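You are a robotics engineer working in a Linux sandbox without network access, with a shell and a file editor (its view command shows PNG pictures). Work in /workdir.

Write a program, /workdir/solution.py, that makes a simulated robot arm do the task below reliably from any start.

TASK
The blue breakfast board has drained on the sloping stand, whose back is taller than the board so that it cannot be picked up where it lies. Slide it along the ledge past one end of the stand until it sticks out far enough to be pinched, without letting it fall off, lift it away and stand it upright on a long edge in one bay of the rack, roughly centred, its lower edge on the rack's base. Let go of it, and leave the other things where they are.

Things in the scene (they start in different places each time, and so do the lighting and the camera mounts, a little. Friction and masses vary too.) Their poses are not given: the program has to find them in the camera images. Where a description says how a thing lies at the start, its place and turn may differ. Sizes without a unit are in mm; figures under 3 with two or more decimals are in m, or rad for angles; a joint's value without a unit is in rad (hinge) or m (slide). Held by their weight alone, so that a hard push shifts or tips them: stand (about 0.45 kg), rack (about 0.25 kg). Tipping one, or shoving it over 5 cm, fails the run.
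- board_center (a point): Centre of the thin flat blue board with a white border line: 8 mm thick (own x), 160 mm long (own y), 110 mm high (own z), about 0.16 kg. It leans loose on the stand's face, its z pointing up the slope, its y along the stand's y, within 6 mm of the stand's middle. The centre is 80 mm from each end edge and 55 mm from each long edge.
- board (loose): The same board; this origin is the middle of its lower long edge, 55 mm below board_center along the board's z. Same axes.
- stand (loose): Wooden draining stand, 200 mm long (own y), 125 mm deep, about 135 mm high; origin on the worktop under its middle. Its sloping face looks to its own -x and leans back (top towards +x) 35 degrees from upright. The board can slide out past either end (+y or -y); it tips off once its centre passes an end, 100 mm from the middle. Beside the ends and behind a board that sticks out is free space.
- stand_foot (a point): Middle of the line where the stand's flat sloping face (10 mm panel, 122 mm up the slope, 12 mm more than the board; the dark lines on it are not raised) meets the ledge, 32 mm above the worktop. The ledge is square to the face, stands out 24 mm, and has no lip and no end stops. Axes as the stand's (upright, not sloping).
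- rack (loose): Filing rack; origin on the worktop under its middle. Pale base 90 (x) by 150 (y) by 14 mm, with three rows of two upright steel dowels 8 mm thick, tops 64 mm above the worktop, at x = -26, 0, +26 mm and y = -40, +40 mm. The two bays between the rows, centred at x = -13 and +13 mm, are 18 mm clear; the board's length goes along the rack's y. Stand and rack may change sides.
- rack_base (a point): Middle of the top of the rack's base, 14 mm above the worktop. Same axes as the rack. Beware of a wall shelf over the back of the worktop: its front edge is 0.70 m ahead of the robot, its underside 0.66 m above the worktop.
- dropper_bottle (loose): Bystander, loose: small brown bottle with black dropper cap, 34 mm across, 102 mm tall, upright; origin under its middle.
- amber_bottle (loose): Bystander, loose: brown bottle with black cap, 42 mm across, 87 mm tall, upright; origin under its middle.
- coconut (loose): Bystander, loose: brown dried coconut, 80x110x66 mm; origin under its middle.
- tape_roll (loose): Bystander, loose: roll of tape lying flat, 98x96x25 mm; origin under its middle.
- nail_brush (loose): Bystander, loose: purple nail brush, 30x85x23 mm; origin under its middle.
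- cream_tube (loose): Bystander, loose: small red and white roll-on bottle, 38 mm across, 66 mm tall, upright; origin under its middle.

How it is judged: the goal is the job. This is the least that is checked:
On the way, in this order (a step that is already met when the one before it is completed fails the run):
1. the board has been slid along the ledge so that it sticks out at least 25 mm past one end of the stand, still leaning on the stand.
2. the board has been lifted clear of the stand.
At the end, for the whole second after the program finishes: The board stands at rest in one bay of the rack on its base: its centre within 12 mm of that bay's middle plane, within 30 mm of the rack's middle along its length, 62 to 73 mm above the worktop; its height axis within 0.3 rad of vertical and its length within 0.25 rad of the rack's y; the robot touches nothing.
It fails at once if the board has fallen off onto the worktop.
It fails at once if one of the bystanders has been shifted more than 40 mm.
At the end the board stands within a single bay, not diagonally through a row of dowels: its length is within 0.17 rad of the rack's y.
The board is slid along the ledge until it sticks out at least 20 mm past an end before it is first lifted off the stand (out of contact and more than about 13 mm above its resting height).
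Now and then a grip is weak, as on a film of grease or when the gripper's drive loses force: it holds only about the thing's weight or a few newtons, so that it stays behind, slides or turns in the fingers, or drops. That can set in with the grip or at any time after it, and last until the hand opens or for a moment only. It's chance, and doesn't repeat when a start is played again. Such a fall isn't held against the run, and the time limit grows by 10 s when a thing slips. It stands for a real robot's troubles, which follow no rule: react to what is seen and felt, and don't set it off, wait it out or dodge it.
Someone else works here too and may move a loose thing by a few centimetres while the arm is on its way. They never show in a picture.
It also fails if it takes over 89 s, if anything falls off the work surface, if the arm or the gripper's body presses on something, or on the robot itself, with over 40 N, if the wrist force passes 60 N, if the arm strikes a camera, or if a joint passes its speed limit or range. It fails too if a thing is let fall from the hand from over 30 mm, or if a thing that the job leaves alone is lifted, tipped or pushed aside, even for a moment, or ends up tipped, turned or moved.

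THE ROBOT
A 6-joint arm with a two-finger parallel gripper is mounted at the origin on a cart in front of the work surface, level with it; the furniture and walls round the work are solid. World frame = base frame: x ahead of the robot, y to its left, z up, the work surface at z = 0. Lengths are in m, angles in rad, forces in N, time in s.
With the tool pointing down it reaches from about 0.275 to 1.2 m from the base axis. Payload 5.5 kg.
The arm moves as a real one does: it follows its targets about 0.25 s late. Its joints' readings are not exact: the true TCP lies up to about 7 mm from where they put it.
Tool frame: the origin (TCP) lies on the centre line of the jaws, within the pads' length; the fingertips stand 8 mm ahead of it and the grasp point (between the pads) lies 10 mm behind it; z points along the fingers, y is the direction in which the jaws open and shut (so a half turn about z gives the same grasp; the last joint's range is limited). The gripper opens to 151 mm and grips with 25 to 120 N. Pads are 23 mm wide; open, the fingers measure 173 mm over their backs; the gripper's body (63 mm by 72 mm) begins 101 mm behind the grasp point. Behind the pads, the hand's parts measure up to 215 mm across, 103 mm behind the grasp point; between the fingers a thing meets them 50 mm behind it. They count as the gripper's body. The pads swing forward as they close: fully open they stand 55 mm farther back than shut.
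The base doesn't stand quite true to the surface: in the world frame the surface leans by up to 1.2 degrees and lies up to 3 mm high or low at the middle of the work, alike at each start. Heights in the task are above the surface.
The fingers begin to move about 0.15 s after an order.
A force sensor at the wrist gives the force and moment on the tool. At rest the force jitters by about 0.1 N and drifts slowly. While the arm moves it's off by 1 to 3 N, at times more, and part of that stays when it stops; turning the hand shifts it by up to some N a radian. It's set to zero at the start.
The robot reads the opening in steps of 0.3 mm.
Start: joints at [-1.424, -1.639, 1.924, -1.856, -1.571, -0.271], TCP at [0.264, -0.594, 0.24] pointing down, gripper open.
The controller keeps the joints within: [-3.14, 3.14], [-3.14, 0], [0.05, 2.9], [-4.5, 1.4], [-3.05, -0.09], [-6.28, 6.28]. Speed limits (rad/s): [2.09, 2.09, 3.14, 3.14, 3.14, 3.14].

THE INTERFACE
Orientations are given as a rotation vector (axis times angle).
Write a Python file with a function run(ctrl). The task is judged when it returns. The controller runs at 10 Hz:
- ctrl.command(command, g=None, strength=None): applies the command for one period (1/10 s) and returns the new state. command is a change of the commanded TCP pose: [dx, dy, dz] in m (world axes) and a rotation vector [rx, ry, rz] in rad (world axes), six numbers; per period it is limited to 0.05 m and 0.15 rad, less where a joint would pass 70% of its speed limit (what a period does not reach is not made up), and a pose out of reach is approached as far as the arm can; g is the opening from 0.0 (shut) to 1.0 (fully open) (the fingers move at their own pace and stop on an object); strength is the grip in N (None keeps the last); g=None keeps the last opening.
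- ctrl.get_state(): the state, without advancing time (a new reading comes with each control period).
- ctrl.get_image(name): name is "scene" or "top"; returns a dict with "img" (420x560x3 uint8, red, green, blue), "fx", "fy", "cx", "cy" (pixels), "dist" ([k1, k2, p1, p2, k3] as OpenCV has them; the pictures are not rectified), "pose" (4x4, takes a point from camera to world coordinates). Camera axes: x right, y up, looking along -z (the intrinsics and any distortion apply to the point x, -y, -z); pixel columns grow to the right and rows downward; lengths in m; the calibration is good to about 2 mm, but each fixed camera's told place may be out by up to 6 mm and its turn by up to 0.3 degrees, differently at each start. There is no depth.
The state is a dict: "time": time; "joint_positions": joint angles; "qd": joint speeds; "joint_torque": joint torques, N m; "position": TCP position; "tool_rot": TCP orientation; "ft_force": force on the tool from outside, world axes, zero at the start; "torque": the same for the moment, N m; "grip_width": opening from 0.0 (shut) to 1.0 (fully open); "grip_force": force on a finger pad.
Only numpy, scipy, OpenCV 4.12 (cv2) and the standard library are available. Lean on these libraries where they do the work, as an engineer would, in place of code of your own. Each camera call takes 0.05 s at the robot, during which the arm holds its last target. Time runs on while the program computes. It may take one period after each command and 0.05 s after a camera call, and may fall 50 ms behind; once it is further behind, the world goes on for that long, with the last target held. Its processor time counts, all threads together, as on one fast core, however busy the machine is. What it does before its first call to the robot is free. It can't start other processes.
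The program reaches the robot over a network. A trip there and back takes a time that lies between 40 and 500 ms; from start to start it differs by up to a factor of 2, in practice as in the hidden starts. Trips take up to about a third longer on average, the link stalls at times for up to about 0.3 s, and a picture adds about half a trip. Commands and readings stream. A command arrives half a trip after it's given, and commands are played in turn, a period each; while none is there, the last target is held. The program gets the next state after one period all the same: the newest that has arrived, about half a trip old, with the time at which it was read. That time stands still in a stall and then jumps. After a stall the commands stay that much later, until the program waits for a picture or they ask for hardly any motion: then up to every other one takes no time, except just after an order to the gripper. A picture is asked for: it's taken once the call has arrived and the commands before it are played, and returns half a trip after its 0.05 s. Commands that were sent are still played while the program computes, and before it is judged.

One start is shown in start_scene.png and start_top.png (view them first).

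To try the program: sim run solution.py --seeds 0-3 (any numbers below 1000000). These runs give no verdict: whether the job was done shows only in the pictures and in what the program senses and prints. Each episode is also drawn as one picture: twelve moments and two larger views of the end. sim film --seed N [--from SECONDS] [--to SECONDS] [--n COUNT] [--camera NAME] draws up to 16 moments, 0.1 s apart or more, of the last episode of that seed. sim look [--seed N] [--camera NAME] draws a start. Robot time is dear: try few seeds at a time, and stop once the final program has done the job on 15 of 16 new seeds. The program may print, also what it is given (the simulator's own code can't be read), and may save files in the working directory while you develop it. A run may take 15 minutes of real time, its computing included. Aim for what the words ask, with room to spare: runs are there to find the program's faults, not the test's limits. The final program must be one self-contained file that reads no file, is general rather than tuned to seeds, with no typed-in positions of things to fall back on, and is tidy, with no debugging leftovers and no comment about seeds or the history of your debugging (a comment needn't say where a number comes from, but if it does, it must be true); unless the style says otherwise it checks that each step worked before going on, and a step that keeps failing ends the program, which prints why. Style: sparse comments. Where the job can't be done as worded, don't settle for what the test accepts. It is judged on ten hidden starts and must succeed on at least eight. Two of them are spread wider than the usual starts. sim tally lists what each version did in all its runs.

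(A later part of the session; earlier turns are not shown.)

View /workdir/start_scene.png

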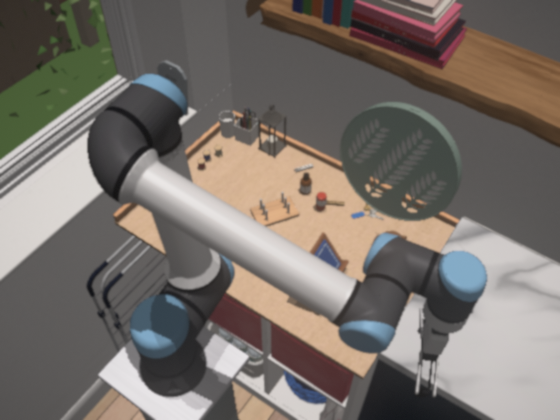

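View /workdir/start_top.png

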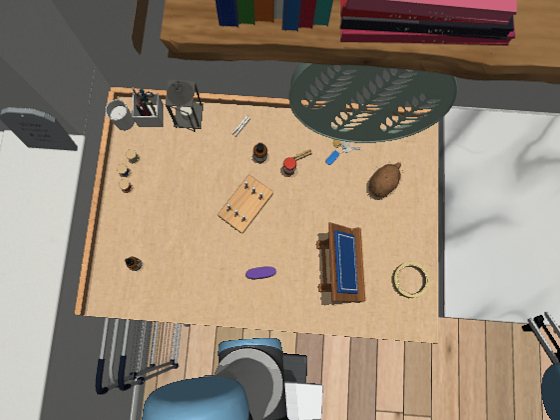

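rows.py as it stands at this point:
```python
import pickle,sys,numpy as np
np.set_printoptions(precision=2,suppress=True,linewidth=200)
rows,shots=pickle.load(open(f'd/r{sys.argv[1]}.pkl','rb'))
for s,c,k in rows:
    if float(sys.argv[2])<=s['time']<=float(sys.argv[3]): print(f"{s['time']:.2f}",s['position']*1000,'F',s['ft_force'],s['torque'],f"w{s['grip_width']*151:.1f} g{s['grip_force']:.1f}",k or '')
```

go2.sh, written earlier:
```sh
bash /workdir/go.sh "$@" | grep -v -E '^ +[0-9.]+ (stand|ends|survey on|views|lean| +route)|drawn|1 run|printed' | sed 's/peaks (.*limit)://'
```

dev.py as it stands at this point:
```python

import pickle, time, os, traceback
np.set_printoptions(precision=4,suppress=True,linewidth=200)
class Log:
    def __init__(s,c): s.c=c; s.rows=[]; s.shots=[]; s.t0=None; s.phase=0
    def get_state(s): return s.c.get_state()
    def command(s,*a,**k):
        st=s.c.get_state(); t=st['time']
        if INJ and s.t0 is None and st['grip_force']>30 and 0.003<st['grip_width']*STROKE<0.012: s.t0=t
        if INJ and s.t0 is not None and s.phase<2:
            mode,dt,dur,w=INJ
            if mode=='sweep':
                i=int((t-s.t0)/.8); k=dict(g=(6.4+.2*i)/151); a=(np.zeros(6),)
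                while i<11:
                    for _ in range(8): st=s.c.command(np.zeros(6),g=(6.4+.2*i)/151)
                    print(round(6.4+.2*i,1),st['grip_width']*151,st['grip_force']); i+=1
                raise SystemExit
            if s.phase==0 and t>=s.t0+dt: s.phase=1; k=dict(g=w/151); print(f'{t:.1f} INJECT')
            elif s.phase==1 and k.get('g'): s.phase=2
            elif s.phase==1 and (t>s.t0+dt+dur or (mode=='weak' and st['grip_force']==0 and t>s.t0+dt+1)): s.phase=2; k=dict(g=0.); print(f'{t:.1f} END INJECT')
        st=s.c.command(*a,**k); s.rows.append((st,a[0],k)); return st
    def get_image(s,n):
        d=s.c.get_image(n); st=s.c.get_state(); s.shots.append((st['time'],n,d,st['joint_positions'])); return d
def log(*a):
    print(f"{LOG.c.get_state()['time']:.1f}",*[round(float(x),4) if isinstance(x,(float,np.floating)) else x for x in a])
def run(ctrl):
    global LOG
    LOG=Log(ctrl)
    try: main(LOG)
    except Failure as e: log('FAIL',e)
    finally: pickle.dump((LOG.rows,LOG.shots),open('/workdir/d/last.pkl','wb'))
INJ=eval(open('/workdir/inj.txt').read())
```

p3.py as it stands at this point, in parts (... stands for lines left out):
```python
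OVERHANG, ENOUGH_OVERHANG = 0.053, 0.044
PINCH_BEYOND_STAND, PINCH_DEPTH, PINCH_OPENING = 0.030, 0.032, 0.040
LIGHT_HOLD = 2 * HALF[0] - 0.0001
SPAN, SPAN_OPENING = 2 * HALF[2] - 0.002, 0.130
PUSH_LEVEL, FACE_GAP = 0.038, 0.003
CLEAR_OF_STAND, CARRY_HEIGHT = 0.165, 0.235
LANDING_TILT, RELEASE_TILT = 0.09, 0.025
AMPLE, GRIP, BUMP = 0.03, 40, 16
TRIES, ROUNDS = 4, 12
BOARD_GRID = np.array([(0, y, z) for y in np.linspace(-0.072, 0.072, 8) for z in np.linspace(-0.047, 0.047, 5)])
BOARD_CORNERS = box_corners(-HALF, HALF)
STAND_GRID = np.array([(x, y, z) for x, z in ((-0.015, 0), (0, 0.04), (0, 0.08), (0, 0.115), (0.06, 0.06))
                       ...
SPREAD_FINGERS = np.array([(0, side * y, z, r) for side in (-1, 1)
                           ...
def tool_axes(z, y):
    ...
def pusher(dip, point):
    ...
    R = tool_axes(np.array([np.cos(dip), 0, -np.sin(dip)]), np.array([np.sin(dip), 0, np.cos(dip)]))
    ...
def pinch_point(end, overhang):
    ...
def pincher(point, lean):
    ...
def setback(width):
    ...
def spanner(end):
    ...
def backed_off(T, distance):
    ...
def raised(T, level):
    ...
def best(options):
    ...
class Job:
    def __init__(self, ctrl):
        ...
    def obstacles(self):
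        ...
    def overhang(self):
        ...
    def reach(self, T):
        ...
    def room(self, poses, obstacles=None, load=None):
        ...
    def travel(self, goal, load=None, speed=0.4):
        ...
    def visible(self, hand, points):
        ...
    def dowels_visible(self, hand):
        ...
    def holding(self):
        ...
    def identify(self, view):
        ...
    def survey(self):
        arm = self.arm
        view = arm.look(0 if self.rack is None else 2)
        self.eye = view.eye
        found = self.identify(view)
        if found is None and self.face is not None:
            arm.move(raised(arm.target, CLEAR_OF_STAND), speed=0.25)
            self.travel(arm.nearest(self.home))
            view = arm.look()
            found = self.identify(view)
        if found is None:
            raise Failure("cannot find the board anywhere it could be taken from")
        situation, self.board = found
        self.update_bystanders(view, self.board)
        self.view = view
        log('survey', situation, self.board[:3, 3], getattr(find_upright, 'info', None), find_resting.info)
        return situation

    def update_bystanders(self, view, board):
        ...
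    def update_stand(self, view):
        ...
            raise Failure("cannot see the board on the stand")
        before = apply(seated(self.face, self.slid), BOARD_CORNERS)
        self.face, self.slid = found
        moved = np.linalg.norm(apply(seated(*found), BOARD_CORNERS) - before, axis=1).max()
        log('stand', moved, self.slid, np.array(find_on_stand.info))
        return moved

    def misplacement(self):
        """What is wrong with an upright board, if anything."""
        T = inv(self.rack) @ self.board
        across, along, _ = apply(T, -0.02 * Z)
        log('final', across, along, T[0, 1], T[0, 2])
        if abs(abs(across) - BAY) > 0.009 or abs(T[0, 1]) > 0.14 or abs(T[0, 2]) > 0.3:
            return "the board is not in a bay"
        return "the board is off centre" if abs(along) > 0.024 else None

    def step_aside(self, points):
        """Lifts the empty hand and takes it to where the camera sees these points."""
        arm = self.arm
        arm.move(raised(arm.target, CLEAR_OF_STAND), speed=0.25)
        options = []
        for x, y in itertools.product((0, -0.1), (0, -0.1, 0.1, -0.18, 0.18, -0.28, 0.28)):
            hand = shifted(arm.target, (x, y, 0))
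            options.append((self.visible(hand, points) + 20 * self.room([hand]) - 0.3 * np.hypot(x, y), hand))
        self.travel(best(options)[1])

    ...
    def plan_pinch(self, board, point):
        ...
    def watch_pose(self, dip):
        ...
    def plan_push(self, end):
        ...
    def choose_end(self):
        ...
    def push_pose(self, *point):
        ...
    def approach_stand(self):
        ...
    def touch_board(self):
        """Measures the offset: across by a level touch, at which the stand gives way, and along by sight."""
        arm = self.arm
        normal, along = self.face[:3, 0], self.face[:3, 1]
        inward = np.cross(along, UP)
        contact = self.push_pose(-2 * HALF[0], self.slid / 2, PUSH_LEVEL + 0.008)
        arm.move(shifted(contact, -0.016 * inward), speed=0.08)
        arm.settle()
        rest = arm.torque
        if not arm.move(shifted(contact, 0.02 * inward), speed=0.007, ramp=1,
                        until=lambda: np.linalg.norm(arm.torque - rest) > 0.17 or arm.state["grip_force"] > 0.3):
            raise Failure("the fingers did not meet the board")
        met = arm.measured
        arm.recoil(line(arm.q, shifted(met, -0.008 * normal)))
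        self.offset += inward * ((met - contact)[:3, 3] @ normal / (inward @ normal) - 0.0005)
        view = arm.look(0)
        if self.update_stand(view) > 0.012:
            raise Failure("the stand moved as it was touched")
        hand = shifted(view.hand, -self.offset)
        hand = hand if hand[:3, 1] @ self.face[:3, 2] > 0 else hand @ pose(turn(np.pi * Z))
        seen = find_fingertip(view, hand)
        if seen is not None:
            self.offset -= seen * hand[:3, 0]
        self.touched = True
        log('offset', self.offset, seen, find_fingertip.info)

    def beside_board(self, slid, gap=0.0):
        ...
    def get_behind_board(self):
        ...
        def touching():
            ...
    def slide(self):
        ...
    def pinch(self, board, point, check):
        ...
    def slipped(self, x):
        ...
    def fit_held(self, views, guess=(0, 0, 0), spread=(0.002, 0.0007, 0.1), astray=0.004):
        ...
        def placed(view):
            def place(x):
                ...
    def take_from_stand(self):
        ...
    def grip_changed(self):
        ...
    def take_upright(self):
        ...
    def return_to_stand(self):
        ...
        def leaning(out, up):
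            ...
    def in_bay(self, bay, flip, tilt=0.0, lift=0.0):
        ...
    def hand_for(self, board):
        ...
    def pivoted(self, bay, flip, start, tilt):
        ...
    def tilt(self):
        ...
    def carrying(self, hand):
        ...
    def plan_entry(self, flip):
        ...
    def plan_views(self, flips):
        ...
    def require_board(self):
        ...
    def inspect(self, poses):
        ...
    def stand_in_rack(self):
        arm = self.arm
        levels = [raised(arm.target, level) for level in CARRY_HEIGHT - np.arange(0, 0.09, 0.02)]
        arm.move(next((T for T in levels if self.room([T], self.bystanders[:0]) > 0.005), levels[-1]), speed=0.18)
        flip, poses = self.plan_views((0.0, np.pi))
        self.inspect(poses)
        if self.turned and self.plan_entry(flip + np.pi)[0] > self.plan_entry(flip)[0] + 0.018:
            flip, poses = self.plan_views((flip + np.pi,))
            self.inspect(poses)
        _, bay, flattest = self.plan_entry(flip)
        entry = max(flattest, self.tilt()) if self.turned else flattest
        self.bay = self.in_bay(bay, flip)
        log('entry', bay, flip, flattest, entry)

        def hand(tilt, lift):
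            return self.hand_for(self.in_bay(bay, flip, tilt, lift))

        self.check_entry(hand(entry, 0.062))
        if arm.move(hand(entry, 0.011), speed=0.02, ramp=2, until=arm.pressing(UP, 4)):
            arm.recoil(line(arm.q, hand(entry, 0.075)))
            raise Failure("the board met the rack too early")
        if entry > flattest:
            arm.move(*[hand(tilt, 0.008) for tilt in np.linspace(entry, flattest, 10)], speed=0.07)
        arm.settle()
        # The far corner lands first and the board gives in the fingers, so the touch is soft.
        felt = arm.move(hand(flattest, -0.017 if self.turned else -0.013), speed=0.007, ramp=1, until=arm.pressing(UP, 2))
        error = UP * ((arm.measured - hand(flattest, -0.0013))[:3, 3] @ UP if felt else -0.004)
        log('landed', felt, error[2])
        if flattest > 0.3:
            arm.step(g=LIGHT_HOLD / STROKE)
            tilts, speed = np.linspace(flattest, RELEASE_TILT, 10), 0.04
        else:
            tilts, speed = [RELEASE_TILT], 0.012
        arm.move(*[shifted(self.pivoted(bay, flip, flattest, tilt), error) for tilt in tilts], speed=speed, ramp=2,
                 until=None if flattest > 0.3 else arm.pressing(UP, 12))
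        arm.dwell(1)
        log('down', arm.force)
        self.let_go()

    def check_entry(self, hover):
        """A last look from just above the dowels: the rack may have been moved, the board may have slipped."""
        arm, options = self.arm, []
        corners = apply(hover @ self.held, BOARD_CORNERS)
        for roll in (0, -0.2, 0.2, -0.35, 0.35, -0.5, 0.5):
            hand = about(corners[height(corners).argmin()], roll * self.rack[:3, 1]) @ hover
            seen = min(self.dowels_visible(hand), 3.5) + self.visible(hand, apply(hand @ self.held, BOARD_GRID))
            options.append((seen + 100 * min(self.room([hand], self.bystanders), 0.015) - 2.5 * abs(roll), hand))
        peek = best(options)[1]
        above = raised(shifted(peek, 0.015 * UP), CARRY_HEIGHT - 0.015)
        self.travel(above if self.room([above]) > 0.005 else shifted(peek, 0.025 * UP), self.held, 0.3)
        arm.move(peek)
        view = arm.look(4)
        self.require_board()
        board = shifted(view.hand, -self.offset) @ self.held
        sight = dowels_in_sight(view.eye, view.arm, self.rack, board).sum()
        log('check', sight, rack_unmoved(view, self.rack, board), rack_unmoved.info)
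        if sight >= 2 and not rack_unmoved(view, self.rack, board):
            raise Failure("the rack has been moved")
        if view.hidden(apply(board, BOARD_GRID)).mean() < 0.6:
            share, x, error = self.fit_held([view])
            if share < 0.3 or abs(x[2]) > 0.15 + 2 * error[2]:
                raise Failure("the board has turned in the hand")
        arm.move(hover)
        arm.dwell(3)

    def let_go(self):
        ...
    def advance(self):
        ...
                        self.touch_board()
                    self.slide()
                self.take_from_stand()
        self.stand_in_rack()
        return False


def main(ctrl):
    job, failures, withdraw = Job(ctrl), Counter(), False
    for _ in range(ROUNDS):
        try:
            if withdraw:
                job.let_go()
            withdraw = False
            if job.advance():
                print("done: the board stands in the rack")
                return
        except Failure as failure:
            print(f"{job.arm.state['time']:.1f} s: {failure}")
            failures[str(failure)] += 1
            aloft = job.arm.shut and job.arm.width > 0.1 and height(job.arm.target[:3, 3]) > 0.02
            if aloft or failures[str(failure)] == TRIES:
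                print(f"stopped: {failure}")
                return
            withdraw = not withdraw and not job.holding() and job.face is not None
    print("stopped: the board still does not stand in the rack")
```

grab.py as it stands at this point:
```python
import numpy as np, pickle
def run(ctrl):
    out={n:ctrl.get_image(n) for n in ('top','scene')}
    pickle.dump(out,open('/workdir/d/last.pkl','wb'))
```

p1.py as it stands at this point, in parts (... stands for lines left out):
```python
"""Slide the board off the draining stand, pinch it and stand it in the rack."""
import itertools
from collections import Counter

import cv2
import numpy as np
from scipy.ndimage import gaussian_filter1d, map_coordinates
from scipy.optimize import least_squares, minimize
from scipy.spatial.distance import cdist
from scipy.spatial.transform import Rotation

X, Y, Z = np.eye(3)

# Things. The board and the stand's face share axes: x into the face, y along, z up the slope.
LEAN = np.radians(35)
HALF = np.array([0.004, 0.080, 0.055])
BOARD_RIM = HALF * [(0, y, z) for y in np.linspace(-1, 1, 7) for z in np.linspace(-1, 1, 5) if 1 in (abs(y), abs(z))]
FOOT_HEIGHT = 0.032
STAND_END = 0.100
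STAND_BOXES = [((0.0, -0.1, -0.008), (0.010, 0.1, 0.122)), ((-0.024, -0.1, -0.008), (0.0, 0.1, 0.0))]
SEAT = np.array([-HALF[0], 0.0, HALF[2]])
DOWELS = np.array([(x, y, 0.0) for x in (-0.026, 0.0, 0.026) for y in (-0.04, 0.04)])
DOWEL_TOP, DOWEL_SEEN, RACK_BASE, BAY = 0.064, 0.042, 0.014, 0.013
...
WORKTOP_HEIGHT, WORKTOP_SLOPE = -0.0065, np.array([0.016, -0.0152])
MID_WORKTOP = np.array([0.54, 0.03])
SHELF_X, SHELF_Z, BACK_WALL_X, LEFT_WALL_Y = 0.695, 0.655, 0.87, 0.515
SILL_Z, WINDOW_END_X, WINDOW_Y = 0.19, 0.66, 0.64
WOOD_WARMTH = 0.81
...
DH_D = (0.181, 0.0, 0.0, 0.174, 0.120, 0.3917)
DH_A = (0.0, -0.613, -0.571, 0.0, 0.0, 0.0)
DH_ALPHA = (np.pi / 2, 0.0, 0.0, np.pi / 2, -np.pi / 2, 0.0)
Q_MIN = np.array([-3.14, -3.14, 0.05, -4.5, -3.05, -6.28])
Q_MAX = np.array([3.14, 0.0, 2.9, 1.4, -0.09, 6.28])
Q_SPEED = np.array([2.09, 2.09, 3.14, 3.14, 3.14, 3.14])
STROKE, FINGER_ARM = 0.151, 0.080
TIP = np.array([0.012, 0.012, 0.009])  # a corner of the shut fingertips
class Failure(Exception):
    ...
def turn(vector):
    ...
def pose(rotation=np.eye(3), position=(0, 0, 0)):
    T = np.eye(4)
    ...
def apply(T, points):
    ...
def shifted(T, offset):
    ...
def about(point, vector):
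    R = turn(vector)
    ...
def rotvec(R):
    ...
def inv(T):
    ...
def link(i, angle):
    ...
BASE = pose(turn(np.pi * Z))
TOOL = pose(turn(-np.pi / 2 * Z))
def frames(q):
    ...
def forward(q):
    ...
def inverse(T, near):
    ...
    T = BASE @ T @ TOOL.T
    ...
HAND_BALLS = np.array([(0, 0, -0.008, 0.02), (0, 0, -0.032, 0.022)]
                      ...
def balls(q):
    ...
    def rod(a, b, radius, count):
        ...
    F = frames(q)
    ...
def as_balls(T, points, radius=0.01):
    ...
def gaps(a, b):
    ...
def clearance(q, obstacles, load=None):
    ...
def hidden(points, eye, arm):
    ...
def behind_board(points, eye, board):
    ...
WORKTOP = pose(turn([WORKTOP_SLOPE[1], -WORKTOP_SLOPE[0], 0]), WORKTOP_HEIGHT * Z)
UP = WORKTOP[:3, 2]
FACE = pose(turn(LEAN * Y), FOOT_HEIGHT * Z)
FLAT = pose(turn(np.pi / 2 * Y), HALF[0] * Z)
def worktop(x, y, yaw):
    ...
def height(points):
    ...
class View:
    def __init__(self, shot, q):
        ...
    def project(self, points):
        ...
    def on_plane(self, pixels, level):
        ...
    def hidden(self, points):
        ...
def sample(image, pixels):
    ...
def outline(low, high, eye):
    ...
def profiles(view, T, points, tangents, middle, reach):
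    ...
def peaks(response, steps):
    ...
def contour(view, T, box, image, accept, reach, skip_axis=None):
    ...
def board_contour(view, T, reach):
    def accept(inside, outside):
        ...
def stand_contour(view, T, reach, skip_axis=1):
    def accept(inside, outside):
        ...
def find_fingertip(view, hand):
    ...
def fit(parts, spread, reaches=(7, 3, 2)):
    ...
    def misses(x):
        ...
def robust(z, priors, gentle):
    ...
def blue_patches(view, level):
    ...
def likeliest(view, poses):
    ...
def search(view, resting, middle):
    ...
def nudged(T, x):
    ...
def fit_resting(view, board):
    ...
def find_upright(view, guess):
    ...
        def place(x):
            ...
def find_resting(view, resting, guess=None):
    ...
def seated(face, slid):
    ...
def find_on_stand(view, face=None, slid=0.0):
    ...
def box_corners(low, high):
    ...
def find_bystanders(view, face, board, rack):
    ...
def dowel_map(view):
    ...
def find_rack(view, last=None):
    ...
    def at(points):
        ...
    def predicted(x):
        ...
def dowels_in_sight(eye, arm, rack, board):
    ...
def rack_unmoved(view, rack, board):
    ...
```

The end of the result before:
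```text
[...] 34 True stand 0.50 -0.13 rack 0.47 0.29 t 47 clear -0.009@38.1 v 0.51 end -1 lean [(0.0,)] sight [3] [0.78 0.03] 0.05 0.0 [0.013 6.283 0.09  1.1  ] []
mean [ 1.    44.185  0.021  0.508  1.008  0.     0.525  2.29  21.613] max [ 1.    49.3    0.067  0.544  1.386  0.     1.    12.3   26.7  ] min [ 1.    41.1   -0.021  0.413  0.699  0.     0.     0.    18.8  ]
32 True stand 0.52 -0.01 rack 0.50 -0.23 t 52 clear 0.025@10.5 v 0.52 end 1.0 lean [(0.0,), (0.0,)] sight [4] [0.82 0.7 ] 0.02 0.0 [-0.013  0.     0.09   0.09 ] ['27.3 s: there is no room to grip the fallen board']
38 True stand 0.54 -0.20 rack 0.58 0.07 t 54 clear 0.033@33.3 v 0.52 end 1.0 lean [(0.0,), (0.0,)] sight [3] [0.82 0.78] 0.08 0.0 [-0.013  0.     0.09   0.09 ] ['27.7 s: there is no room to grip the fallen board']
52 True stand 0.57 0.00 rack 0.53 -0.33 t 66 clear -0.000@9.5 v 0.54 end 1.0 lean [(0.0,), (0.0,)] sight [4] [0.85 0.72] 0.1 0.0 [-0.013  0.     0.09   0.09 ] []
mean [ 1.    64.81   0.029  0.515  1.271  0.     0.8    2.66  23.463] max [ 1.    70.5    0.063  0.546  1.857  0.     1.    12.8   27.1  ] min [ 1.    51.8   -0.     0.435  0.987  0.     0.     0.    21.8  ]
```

```bash
cd /workdir && python3 - <<'E'
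s=open('dev.py').read()
s=s.replace("        if INJ and s.t0 is None and","        if k.get('g') and s.phase==0: s.t0=None\n        elif INJ and s.t0 is None and s.shut and")
s=s.replace("s.phase=0\n","s.phase=0; s.shut=False\n",1)
s=s.replace("t=st['time']\n","t=st['time']\n        if k.get('g') is not None: s.shut=k['g']==0\n",1)
open('dev.py','w').write(s)
E
cat inj.txt; bash go2.sh 3
```

```text
('blip',4,0.8,7.92)
seed 3: ran (67.73 s, 0.68 s of it while the program computed)
   {'wrist_N': 18.32, 'joint_speed': 0.54}; upsets: ['rack was moved 25 mm at 2.6 s']
    11.8 offset [-0.0066  0.0059 -0.0002] -0.006 [1.5988 0.8453]
    17.2 overhang 0.0409 -0.0102
    18.6 overhang 0.0536 -0.0005
    26.2   held [-0.0001 -0.0008  0.0075  0.     -0.0004  0.0001  0.0009  0.      0.    ] [0.0018 0.0031 0.0106] 1.0
    26.2   held [-0.0001 -0.0015  0.0071  0.     -0.0008  0.      0.0009  0.      0.    ] [0.0018 0.0031 0.0106] 1.0
    26.2 lifted 0.4212 0.0064 41.2884
    28.7 INJECT
    29.4 END INJECT
    31.7   held [0. 0. 0. 0. 0. 0. 0. 0. 0.] [0.002  0.0007 0.1   ] 0.0
    31.8   held [ 0.0109 -0.0072  1.5897 -0.001  -0.0053  0.0001 -0.0014 -0.0001  0.0017] [0.0055 0.0063 0.0081] 0.9741
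    31.8   held [0. 0. 0. 0. 0. 0. 0. 0. 0.] [0.012 0.012 0.2  ] 0.0
    31.8 rack moved [-0.0129  0.0215 -0.0005] offset [0.0031 0.0016 0.    ]
    31.9 entry -0.013 0.0 0.99 1.2397
    34.2 check 6 True [0.2563 0.2545 0.2639 0.2559 0.2662 0.267 ]
    34.2   held [-0.0001  0.     -0.0006 -0.0001  0.002   0.     -0.001   0.      0.    ] [0.0028 0.001  0.0092] 1.0
    42.1 landed True -0.0041
    43.2 s: the hand bumped into something
    47.9   held [ 0.0003 -0.      0.0124  0.001   0.0014  0.0001  0.0004 -0.0013 -0.0015] [0.0026 0.001  0.0089] 1.0
    48.0   held [ 0.0014 -0.0001  0.0125  0.0005  0.0016  0.0001  0.0005 -0.0012 -0.0011] [0.0057 0.0054 0.0091] 1.0
    48.0   held [ 0.0014 -0.0001  0.0125  0.0005  0.0016  0.0001  0.0005 -0.0012 -0.0011] [0.0057 0.0054 0.0091] 1.0
    48.0 rack moved [0. 0. 0.] offset [0.0036 0.0032 0.0001]
    48.1 entry -0.013 0.0 0.99 1.0025
    50.7 check 6 True [0.2572 0.2575 0.2631 0.2591 0.269  0.2733]
    50.7   held [-0.0003 -0.     -0.0013  0.0003  0.0006  0.0001 -0.0005  0.      0.    ] [0.0028 0.001  0.0101] 1.0
    58.3 landed True -0.0056
    62.8 down [-0.4225  0.6492 -0.7275]
    66.3 survey upright [ 0.5332 -0.0757  0.0722] 1.0 0.9915
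    66.3 final -0.0119 0.0226 0.0004 0.008
    done: the board stands in the rack
```

```bash
cd /workdir && python3 rows.py 3 41.3 44; python3 rows.py 3 57.5 63.3; sim film --seed 3 --from 40 --to 64 --n 12
```

```text
41.34 [ 624.56 -101.05  179.52] F [-0.03 -0.56 -1.97] [ 0.7   2.13 -0.02] w6.4 g41.9 
41.44 [ 624.56 -101.06  178.81] F [-0.16 -0.53 -2.26] [ 0.7   2.13 -0.02] w6.4 g41.9 
41.52 [ 624.56 -101.06  178.28] F [-0.24 -0.25 -2.29] [ 0.69  2.13 -0.02] w6.4 g41.9 
41.64 [ 624.56 -101.07  177.42] F [-0.17 -0.05 -2.07] [ 0.69  2.13 -0.03] w6.4 g41.9 
41.73 [ 624.57 -101.06  176.84] F [-0.27 -0.42 -2.35] [ 0.7   2.13 -0.03] w6.4 g41.9 
41.82 [ 624.57 -101.07  176.23] F [-0.17 -0.61 -2.02] [ 0.69  2.13 -0.03] w6.4 g41.9 
41.93 [ 624.6  -101.08  175.44] F [-0.24 -0.4  -1.52] [ 0.69  2.13 -0.03] w6.4 g41.9 
42.02 [ 624.59 -101.1   174.8 ] F [-0.2  -0.27 -1.67] [ 0.68  2.1  -0.02] w6.4 g41.9 
42.12 [ 624.78 -101.17  174.37] F [-0.49  0.04  1.53] [ 0.55  1.62 -0.01] w6.4 g42.4 
42.20 [ 624.98 -101.29  174.17] F [-1.12 -0.03  3.79] [ 0.48  1.3  -0.01] w6.4 g42.8 {'g': np.float64(0.052317880794701996)}
42.34 [ 625.39 -101.47  173.84] F [-2.11  0.58  8.77] [0.35 0.66 0.02] w6.4 g43.6 
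42.42 [ 625.61 -101.58  173.7 ] F [-2.39  1.12 11.78] [0.27 0.31 0.04] w6.4 g44.1 
42.54 [ 626.   -101.78  173.47] F [-3.39  1.37 16.51] [ 0.14 -0.25  0.07] w6.4 g44.8 
42.64 [ 626.14 -101.85  173.2 ] F [-2.09  1.05 14.2 ] [-0.07 -0.62  0.03] w7.8 g12.2 
42.74 [ 625.53 -101.6   172.36] F [-0.32  0.04  5.09] [ 0.14  0.69 -0.06] w7.8 g3.3 
42.84 [ 624.77 -101.34  172.65] F [ 0.45 -0.69 -0.78] [ 0.39  1.63 -0.09] w7.8 g2.4 
42.93 [ 623.48 -100.82  173.23] F [-0.44  0.29 -2.01] [ 0.71  2.17 -0.03] w7.8 g2.4 
43.03 [ 623.01 -100.64  173.09] F [-0.76 -0.4  -2.26] [ 0.7   2.15 -0.03] w7.8 g2.4 
43.13 [ 623.9  -100.97  172.44] F [-0.35 -0.13  3.89] [0.4  1.03 0.  ] w7.8 g3.3 
43.24 [ 624.82 -101.33  172.14] F [-0.11  0.01  6.7 ] [0.29 0.48 0.03] w7.8 g3.5 
43.33 [ 625.17 -101.43  171.82] F [-0.52  0.16  6.55] [0.29 0.48 0.04] w7.8 g3.5 
43.44 [ 625.34 -101.51  171.57] F [-0.45 -0.01  6.47] [0.3  0.49 0.04] w7.8 g3.4 
43.52 [ 625.42 -101.49  171.49] F [-0.52  0.22  6.27] [0.31 0.48 0.05] w7.8 g3.4 
43.60 [ 625.44 -101.52  171.45] F [-0.4   0.25  6.39] [0.33 0.49 0.05] w7.8 g3.4 
43.74 [ 624.99 -101.31  172.02] F [-0.31 -0.21 -2.17] [ 0.68  2.09 -0.03] w7.8 g2.4 
43.83 [ 624.62 -101.13  175.35] F [-0.9  -0.27 -3.48] [ 0.73  2.27 -0.02] w7.8 g2.3 
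43.93 [ 624.67 -101.11  183.83] F [-0.69 -0.63 -3.31] [ 0.72  2.22 -0.02] w7.8 g2.3 
57.56 [626.04 -99.73 176.55] F [ 0.07  0.06 -2.04] [ 0.71  2.16 -0.03] w7.8 g2.3 
57.66 [626.04 -99.73 175.87] F [ 0.13 -0.43 -2.17] [ 0.69  2.17 -0.02] w7.8 g2.4 
57.76 [626.05 -99.72 175.17] F [ 0.13 -0.27 -1.73] [ 0.71  2.16 -0.03] w7.8 g2.4 
57.85 [626.04 -99.73 174.54] F [ 0.1  -0.4  -2.16] [ 0.7   2.17 -0.03] w7.8 g2.4 
57.93 [626.04 -99.72 173.93] F [ 0.45 -0.25 -1.89] [ 0.7   2.17 -0.03] w7.8 g2.4 
58.02 [626.07 -99.75 173.37] F [ 0.12 -0.29 -2.03] [ 0.7   2.16 -0.03] w7.8 g2.4 
58.17 [626.1  -99.77 172.34] F [-0.34  0.   -1.75] [ 0.69  2.14 -0.02] w7.8 g2.4 
58.26 [626.25 -99.85 171.9 ] F [-0.42  0.13  1.08] [ 0.57  1.64 -0.01] w7.8 g2.8 
58.34 [626.5  -99.99 171.75] F [-0.37 -0.22  3.64] [0.45 1.17 0.02] w7.8 g3.1 {'g': np.float64(0.052317880794701996)}
58.46 [ 626.83 -100.11  171.43] F [-0.19  0.45  6.23] [0.32 0.5  0.04] w7.8 g3.5 
58.52 [ 626.92 -100.15  171.17] F [-0.04  0.31  6.07] [0.31 0.49 0.05] w7.8 g3.4 
58.66 [ 626.96 -100.2   170.22] F [-0.62  0.09  5.87] [0.33 0.5  0.05] w7.8 g3.4 
58.76 [ 626.94 -100.18  169.66] F [-0.69  0.32  5.7 ] [0.32 0.52 0.03] w7.8 g3.4 
58.86 [ 626.83 -100.14  169.69] F [-0.17  0.36  3.29] [0.39 0.88 0.01] w7.8 g3.1 
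58.89 [ 626.66 -100.09  169.76] F [-0.21 -0.49  1.74] [ 0.46  1.23 -0.  ] w7.8 g2.9 
59.05 [624.74 -99.41 170.81] F [ 0.32 -0.27 -2.29] [ 0.7   2.14 -0.02] w7.8 g2.3 
59.16 [622.31 -98.7  171.63] F [-0.3  -0.14 -2.38] [ 0.69  2.14 -0.02] w7.8 g2.4 
59.20 [621.13 -98.33 171.75] F [ 0.04 -0.5  -2.54] [ 0.7   2.15 -0.03] w7.8 g2.4 
59.34 [616.49 -96.93 171.8 ] F [ 0.07 -0.4  -2.41] [ 0.7   2.17 -0.03] w7.8 g2.4 
59.46 [612.31 -95.66 171.44] F [-0.24 -0.66 -1.97] [ 0.7   2.15 -0.03] w7.8 g2.4 
59.54 [609.25 -94.76 171.06] F [ 0.13 -0.8  -1.93] [ 0.7   2.16 -0.03] w7.8 g2.4 
59.66 [604.91 -93.45 170.32] F [ 0.26 -0.17 -1.6 ] [ 0.7   2.17 -0.02] w7.8 g2.4 
59.73 [602.12 -92.59 169.78] F [-0.82  0.43 -1.58] [ 0.65  2.02 -0.02] w7.8 g2.4 
59.86 [597.7  -91.29 169.15] F [-0.39 -0.28  0.79] [ 0.5   1.44 -0.02] w7.8 g2.8 
59.93 [595.05 -90.54 168.72] F [-0.53  0.52  2.25] [ 0.45  1.21 -0.01] w7.8 g3.0 
60.05 [590.91 -89.31 167.8 ] F [-0.36 -0.51  3.77] [0.39 0.98 0.  ] w7.8 g3.2 
60.16 [587.01 -88.17 166.72] F [-0.24  0.93  4.81] [0.38 0.93 0.01] w7.8 g3.3 
60.26 [583.39 -87.08 165.56] F [-1.12  0.67  3.85] [0.38 0.95 0.01] w7.8 g3.3 
60.36 [579.8  -86.02 164.33] F [-0.43  0.04  3.84] [0.38 0.97 0.01] w7.8 g3.4 
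60.44 [576.8  -85.12 163.15] F [-1.23  0.42  4.85] [ 0.39  0.98 -0.01] w7.8 g3.4 
60.53 [573.55 -84.16 161.81] F [-1.33  0.27  5.6 ] [0.39 1.02 0.01] w7.8 g3.4 
60.65 [569.44 -82.95 160.01] F [-1.5   0.56  4.33] [0.4  1.07 0.01] w7.8 g3.5 
60.74 [566.24 -81.99 158.51] F [-0.73  0.39  5.17] [0.4  1.11 0.  ] w7.8 g3.5 
60.86 [562.24 -80.79 156.52] F [-2.08  0.39  5.06] [ 0.42  1.18 -0.01] w7.8 g3.5 
60.95 [559.01 -79.83 154.67] F [-0.9   0.14  2.86] [ 0.49  1.48 -0.03] w7.8 g3.1 
61.05 [555.53 -78.78 152.56] F [-0.61  0.13  1.79] [ 0.53  1.62 -0.02] w7.8 g3.0 
61.14 [552.42 -77.82 150.62] F [-1.18 -0.42  1.87] [ 0.55  1.68 -0.02] w7.8 g2.9 
61.24 [549.12 -76.83 148.56] F [-1.25 -0.22  0.56] [ 0.57  1.74 -0.02] w7.8 g2.8 
61.35 [545.61 -75.79 146.23] F [-1.01 -0.25  1.12] [ 0.57  1.78 -0.02] w7.8 g2.8 
61.35 [545.61 -75.79 146.23] F [-1.01 -0.25  1.12] [ 0.57  1.78 -0.02] w7.8 g2.8 
61.56 [539.03 -73.84 141.43] F [-0.75 -0.82  1.08] [ 0.6   1.84 -0.03] w7.8 g2.7 
61.62 [536.97 -73.23 139.86] F [-0.54  0.29  0.35] [ 0.6   1.85 -0.02] w7.8 g2.7 
61.75 [533.71 -72.23 137.27] F [-0.23  0.2  -0.14] [ 0.61  1.86 -0.03] w7.8 g2.7 
61.86 [531.28 -71.53 135.26] F [-0.21  0.09 -0.37] [ 0.61  1.86 -0.02] w7.8 g2.6 
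61.93 [529.44 -71.   133.63] F [-0.13  0.08 -0.05] [ 0.61  1.87 -0.03] w7.8 g2.6 
62.04 [526.62 -70.17 131.04] F [-0.51 -0.95 -0.04] [ 0.61  1.88 -0.02] w7.8 g2.6 
62.15 [523.66 -69.3  128.25] F [-0.69 -0.17 -0.23] [ 0.62  1.89 -0.04] w7.8 g2.6 
62.26 [520.72 -68.45 125.34] F [-0.   -0.22 -0.74] [ 0.61  1.91 -0.03] w7.8 g2.6 
62.36 [518.06 -67.66 122.53] F [-0.78  0.18 -0.81] [ 0.62  1.91 -0.03] w7.8 g2.6 
62.43 [516.11 -67.11 120.37] F [ 0.12  0.36 -0.41] [ 0.61  1.92 -0.02] w7.8 g2.6 
62.57 [512.66 -66.1  116.4 ] F [-1.14 -0.35 -0.35] [ 0.62  1.93 -0.02] w7.8 g2.6 
62.66 [510.38 -65.43 113.68] F [ 0.01 -0.44 -0.62] [ 0.62  1.94 -0.02] w7.8 g2.6 
62.76 [507.95 -64.74 110.59] F [-0.42  0.65 -0.73] [ 0.63  1.94 -0.02] w7.8 g2.6 
62.81 [506.78 -64.38 109.04] F [ 0.15 -0.03 -0.63] [ 0.63  1.94 -0.02] w7.8 g2.6 {'g': 0.263724243329176, 'strength': 40}
62.94 [503.73 -63.52 104.81] F [ 0.16  0.85 -0.59] [ 0.64  1.96 -0.03] w7.8 g2.6 
62.99 [502.6  -63.19 103.2 ] F [-1.21  0.28  0.05] [ 0.63  1.95 -0.03] w7.8 g2.6 
63.12 [499.8  -62.36  99.17] F [-0.73 -0.29 -0.48] [ 0.63  1.99 -0.03] w7.8 g2.6 
63.26 [498.11 -61.83  96.72] F [ 0.24 -0.41 -0.05] [ 0.59  1.82 -0.02] w14.2 g0.0 
picture: /workdir/pics/part_3_3.png
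```

```bash
cd /workdir && python3 - <<'E'
s=open('p3.py').read()
old=s[s.index("        # The far corner lands first"):s.index("    def check_entry(")]
new='''        self.land(bay, flip, flattest)
        self.let_go()

    def land(self, bay, flip, tilt):
        """The far corner lands first and the board gives in the fingers, so the touch is soft."""
        arm, steep = self.arm, tilt > 0.3
        below, touching = (self.hand_for(self.in_bay(bay, flip, tilt, lift))
                           for lift in (-0.017 if self.turned else -0.013, -0.0013))
        felt = arm.move(below, speed=0.004 if steep else 0.007, ramp=1, until=arm.pressing(UP, 2))
        error = UP * ((arm.measured - touching)[:3, 3] @ UP if felt else -0.004)
        log('landed', felt, error[2])
        arc = [shifted(self.pivoted(bay, flip, tilt, angle), error) for angle in np.linspace(tilt, RELEASE_TILT, 10)]
        if steep:
            arm.step(np.array(arm.state["joint_positions"]), g=LIGHT_HOLD / STROKE)
            arm.dwell(5)
            arm.move(*arc, speed=0.04, ramp=2)
        else:
            arm.move(arc[-1], speed=0.012, ramp=2, until=arm.pressing(UP, 12))
        arm.dwell(1)
        log('down', arm.force)

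'''
s=s.replace(old,new)
s=s.replace("""        arm = self.arm
        levels = [raised""","""        arm = self.arm
        if self.turned:
            arm.grip(0, wait=False)
        levels = [raised""")
s=s.replace("speed=0.007, ramp=1,\n                        until=lambda","speed=0.005, ramp=1,\n                        until=lambda")
old=s[s.index("    def misplacement("):s.index("    def step_aside(")]
new='''    def misplacement(self):
        """What is wrong with an upright board, if anything."""
        T = inv(self.rack) @ self.board
        across, along, _ = abs(apply(T, -0.02 * Z))
        skew, lean = abs(T[0, 1:3])
        print(f"the board stands {1000 * abs(across - BAY):.0f} mm from a bay's middle and {1000 * along:.0f} mm from "
              f"the rack's, askew by {skew:.2f} rad and leaning by {lean:.2f} rad")
        if abs(across - BAY) > 0.009 or skew > 0.14 or lean > 0.3:
            return "the board is not in a bay"
        return "the board is off centre" if along > 0.024 else None

'''
s=s.replace(old,new)
open('p3.py','w').write(s)
E
cat > mk.py <<'E'
import re
s=open('p1.py').read()+open('p2.py').read()+open('p3.py').read()
s=''.join(l for l in s.splitlines(True) if not re.match(r'\s*(log\(|\w+\.info = )',l))
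s=s.replace('def main(ctrl)','def run(ctrl)')
open('solution.py','w').write(s)
E
python3 mk.py; awk 'length>120{print FILENAME": "FNR": "length": "$0}' solution.py; grep -n "log\|info" solution.py; python3 -m pyflakes solution.py; python3 - <<'E'
import ast,re
s=open('/workdir/solution.py').read(); t=ast.parse(s)
names=set()
for n in ast.walk(t):
    if isinstance(n,(ast.FunctionDef,ast.ClassDef)): names.add(n.name)
    if isinstance(n,ast.Name) and isinstance(n.ctx,ast.Store): names.add(n.id)
    if isinstance(n,ast.Attribute) and isinstance(n.ctx,ast.Store): names.add(n.attr)
    if isinstance(n,ast.alias): names.add(n.asname or n.name)
print([n for n in names if len(re.findall(r'\b'+n+r'\b',s))<2])
for f in ast.walk(t):
    if isinstance(f,ast.FunctionDef):
        st={n.id for n in ast.walk(f) if isinstance(n,ast.Name) and isinstance(n.ctx,ast.Store)}|{a.arg for a in f.args.args}
        ld={n.id for n in ast.walk(f) if isinstance(n,ast.Name) and isinstance(n.ctx,ast.Load)}
        u=st-ld-{'_','self'}
        if u: print(f.name,u)
print(len(s.splitlines()))
E
```

```text
solution.py: 363: 131:     return (sample(cv2.blur(np.float32(sum(view.board_masks)), (3, 3)), pixels) @ np.repeat([1, 0.5, -1], len(BOARD_RIM))).argmax()
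solution.py: 440: 123:     brown = (warmth < min(np.median(warmth[wood]), WOOD_WARMTH) - 0.025) & (view.green < 0.8 * np.median(view.green[wood]))
solution.py: 937: 122:                 arm.move(self.push_pose(-0.036, self.slid - self.end * 0.02 * (self.overhang > 0), PUSH_LEVEL), speed=0.2)
solution.py: 1066: 123:         share, x, error = best([self.fit_held([view], (0, slide, 0), (0.002, 0.01, 0.1), 0.0015) for slide in (0, -0.015)])
solution.py: 1101: 129:             options.append((min(*free, 0.02) + 0.1 * np.minimum(free, AMPLE).sum() - 0.002 * twist, min(free), end, board, seat))
216:        self.board_masks = [cv2.morphologyEx(free & mask, cv2.MORPH_CLOSE, np.ones((3, 3), np.uint8))
309:    profile = np.log(sample(colour, view.project(apply(hand, tip))) + 10).mean(0)
342:    rho = np.array([2 * (t ** 0.5 - 1), t ** -0.5, 0 * t] if gentle else [np.log(t), 1 / t, 0 * t])
452:        mask = cv2.morphologyEx(mask, operation, np.ones((size, size), np.uint8))
461:    spots = cv2.morphologyEx(np.minimum(view.tint, 0.05), cv2.MORPH_TOPHAT, np.ones((6, 6), np.uint8))
solution.py:8:1: 'scipy.optimize.minimize' imported but unused
['minimize', 'run']
1367
```

```bash
cd /workdir && python3 - <<'E'
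def rep(f,*pairs):
    s=open(f).read()
    for a,b in pairs:
        assert s.count(a)==1,a
        s=s.replace(a,b)
    open(f,'w').write(s)
rep('p1.py',("import least_squares, minimize","import least_squares"),
("    return (sample(cv2.blur(np.float32(sum(view.board_masks)), (3, 3)), pixels) @ np.repeat([1, 0.5, -1], len(BOARD_RIM))).argmax()",
"    blue = sample(cv2.blur(np.float32(sum(view.board_masks)), (3, 3)), pixels)\n    return (blue @ np.repeat([1, 0.5, -1], len(BOARD_RIM))).argmax()"),
("    brown = (warmth < min(np.median(warmth[wood]), WOOD_WARMTH) - 0.025) & (view.green < 0.8 * np.median(view.green[wood]))",
"    dark = view.green < 0.8 * np.median(view.green[wood])\n    brown = dark & (warmth < min(np.median(warmth[wood]), WOOD_WARMTH) - 0.025)"))
rep('p3.py',("                arm.move(self.push_pose(-0.036, self.slid - self.end * 0.02 * (self.overhang > 0), PUSH_LEVEL), speed=0.2)",
"                along = self.slid - self.end * 0.02 * (self.overhang > 0)\n                arm.move(self.push_pose(-0.036, along, PUSH_LEVEL), speed=0.2)"),
("        share, x, error = best([self.fit_held([view], (0, slide, 0), (0.002, 0.01, 0.1), 0.0015) for slide in (0, -0.015)])",
"        share, x, error = best([self.fit_held([view], (0, slide, 0), (0.002, 0.01, 0.1), 0.0015)\n                                for slide in (0, -0.015)])"),
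("            options.append((min(*free, 0.02) + 0.1 * np.minimum(free, AMPLE).sum() - 0.002 * twist, min(free), end, board, seat))",
"            merit = min(*free, 0.02) + 0.1 * np.minimum(free, AMPLE).sum() - 0.002 * twist\n            options.append((merit, min(free), end, board, seat))"))
E
python3 mk.py; wc solution.py p1.py p2.py p3.py; python3 -m pyflakes solution.py; grep -c $'\r' solution.py; OMP_NUM_THREADS=1 python3 kinsim.py 0 6 turn; echo None > inj.txt; sim run solution.py --seeds 100-103
```

```text
  1372   7692  64361 solution.py
   526   3201  24104 p1.py
   188    958   8103 p2.py
   683   3663  33581 p3.py
  2769  15514 130149 total
0
1 True stand 0.45 0.24 rack 0.53 -0.26 t 48 clear -0.016@33.7 v 0.53 end 1 lean [(0.0,)] sight [6] [0.85 0.72] 0.12 0.0 [-0.013  0.     0.84   1.1  ] []
3 True stand 0.43 -0.21 rack 0.61 0.04 t 48 clear -0.021@36.9 v 0.54 end -1 lean [(0.0,)] sight [4] [0.62 0.5 ] 0.1 0.0 [0.013 3.142 0.24  1.1  ] []
mean [ 1.    45.85   0.005  0.505  1.388  0.     0.5    0.5   23.483] max [ 1.    48.     0.036  0.543  1.785  0.     1.     2.9   25.9  ] min [ 1.    43.2   -0.021  0.465  0.94   0.     0.     0.    21.1  ]
seed 100: stopped at 109.01 s: out of time (109.01 s, 0.91 s of it while the program computed)
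  peaks (forces smoothed over 0.04 s; joint_speed as a share of its limit): {'wrist_N': 5.81, 'joint_speed': 0.41}
  printed:
    the board stands 10 mm from a bay's middle and 3 mm from the rack's, askew by 0.00 rad and leaning by 0.13 rad
    the board is not in a bay; taking it again
    the board stands 10 mm from a bay's middle and 3 mm from the rack's, askew by 0.02 rad and leaning by 0.14 rad
    the board is not in a bay; taking it again
    the board stands 9 mm from a bay's middle and 11 mm from the rack's, askew by 0.01 rad and leaning by 0.14 rad
    the board is not in a bay; taking it again
seed 101: ran (43.46 s, 0.62 s of it while the program computed)
  peaks (forces smoothed over 0.04 s; joint_speed as a share of its limit): {'wrist_N': 5.86, 'joint_speed': 0.52}
  printed:
    the board stands 0 mm from a bay's middle and 1 mm from the rack's, askew by 0.01 rad and leaning by 0.01 rad
    done: the board stands in the rack
seed 102: ran (43.84 s, 0.43 s of it while the program computed)
  peaks (forces smoothed over 0.04 s; joint_speed as a share of its limit): {'wrist_N': 6.0, 'joint_speed': 0.52}; upsets: ['rack was moved 26 mm at 2.5 s']
  printed:
    the board stands 0 mm from a bay's middle and 2 mm from the rack's, askew by 0.00 rad and leaning by 0.01 rad
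    done: the board stands in the rack
seed 103: ran (39.26 s, 0.77 s of it while the program computed)
  peaks (forces smoothed over 0.04 s; joint_speed as a share of its limit): {'wrist_N': 7.68, 'joint_speed': 0.51}; upsets: ['rack was moved 18 mm at 24.9 s']
  printed:
    27.1 s: cannot see the rack
    30.7 s: cannot see the rack
    34.2 s: cannot see the rack
    37.8 s: cannot see the rack
    stopped: cannot see the rack
seed 100 drawn, picture: /workdir/pics/film_55_100.png
seed 101 drawn, picture: /workdir/pics/film_55_101.png
seed 102 drawn, picture: /workdir/pics/film_55_102.png
seed 103 drawn, picture: /workdir/pics/film_55_103.png
4 run
```

View /workdir/pics/film_55_100.png

View /workdir/pics/film_55_103.png

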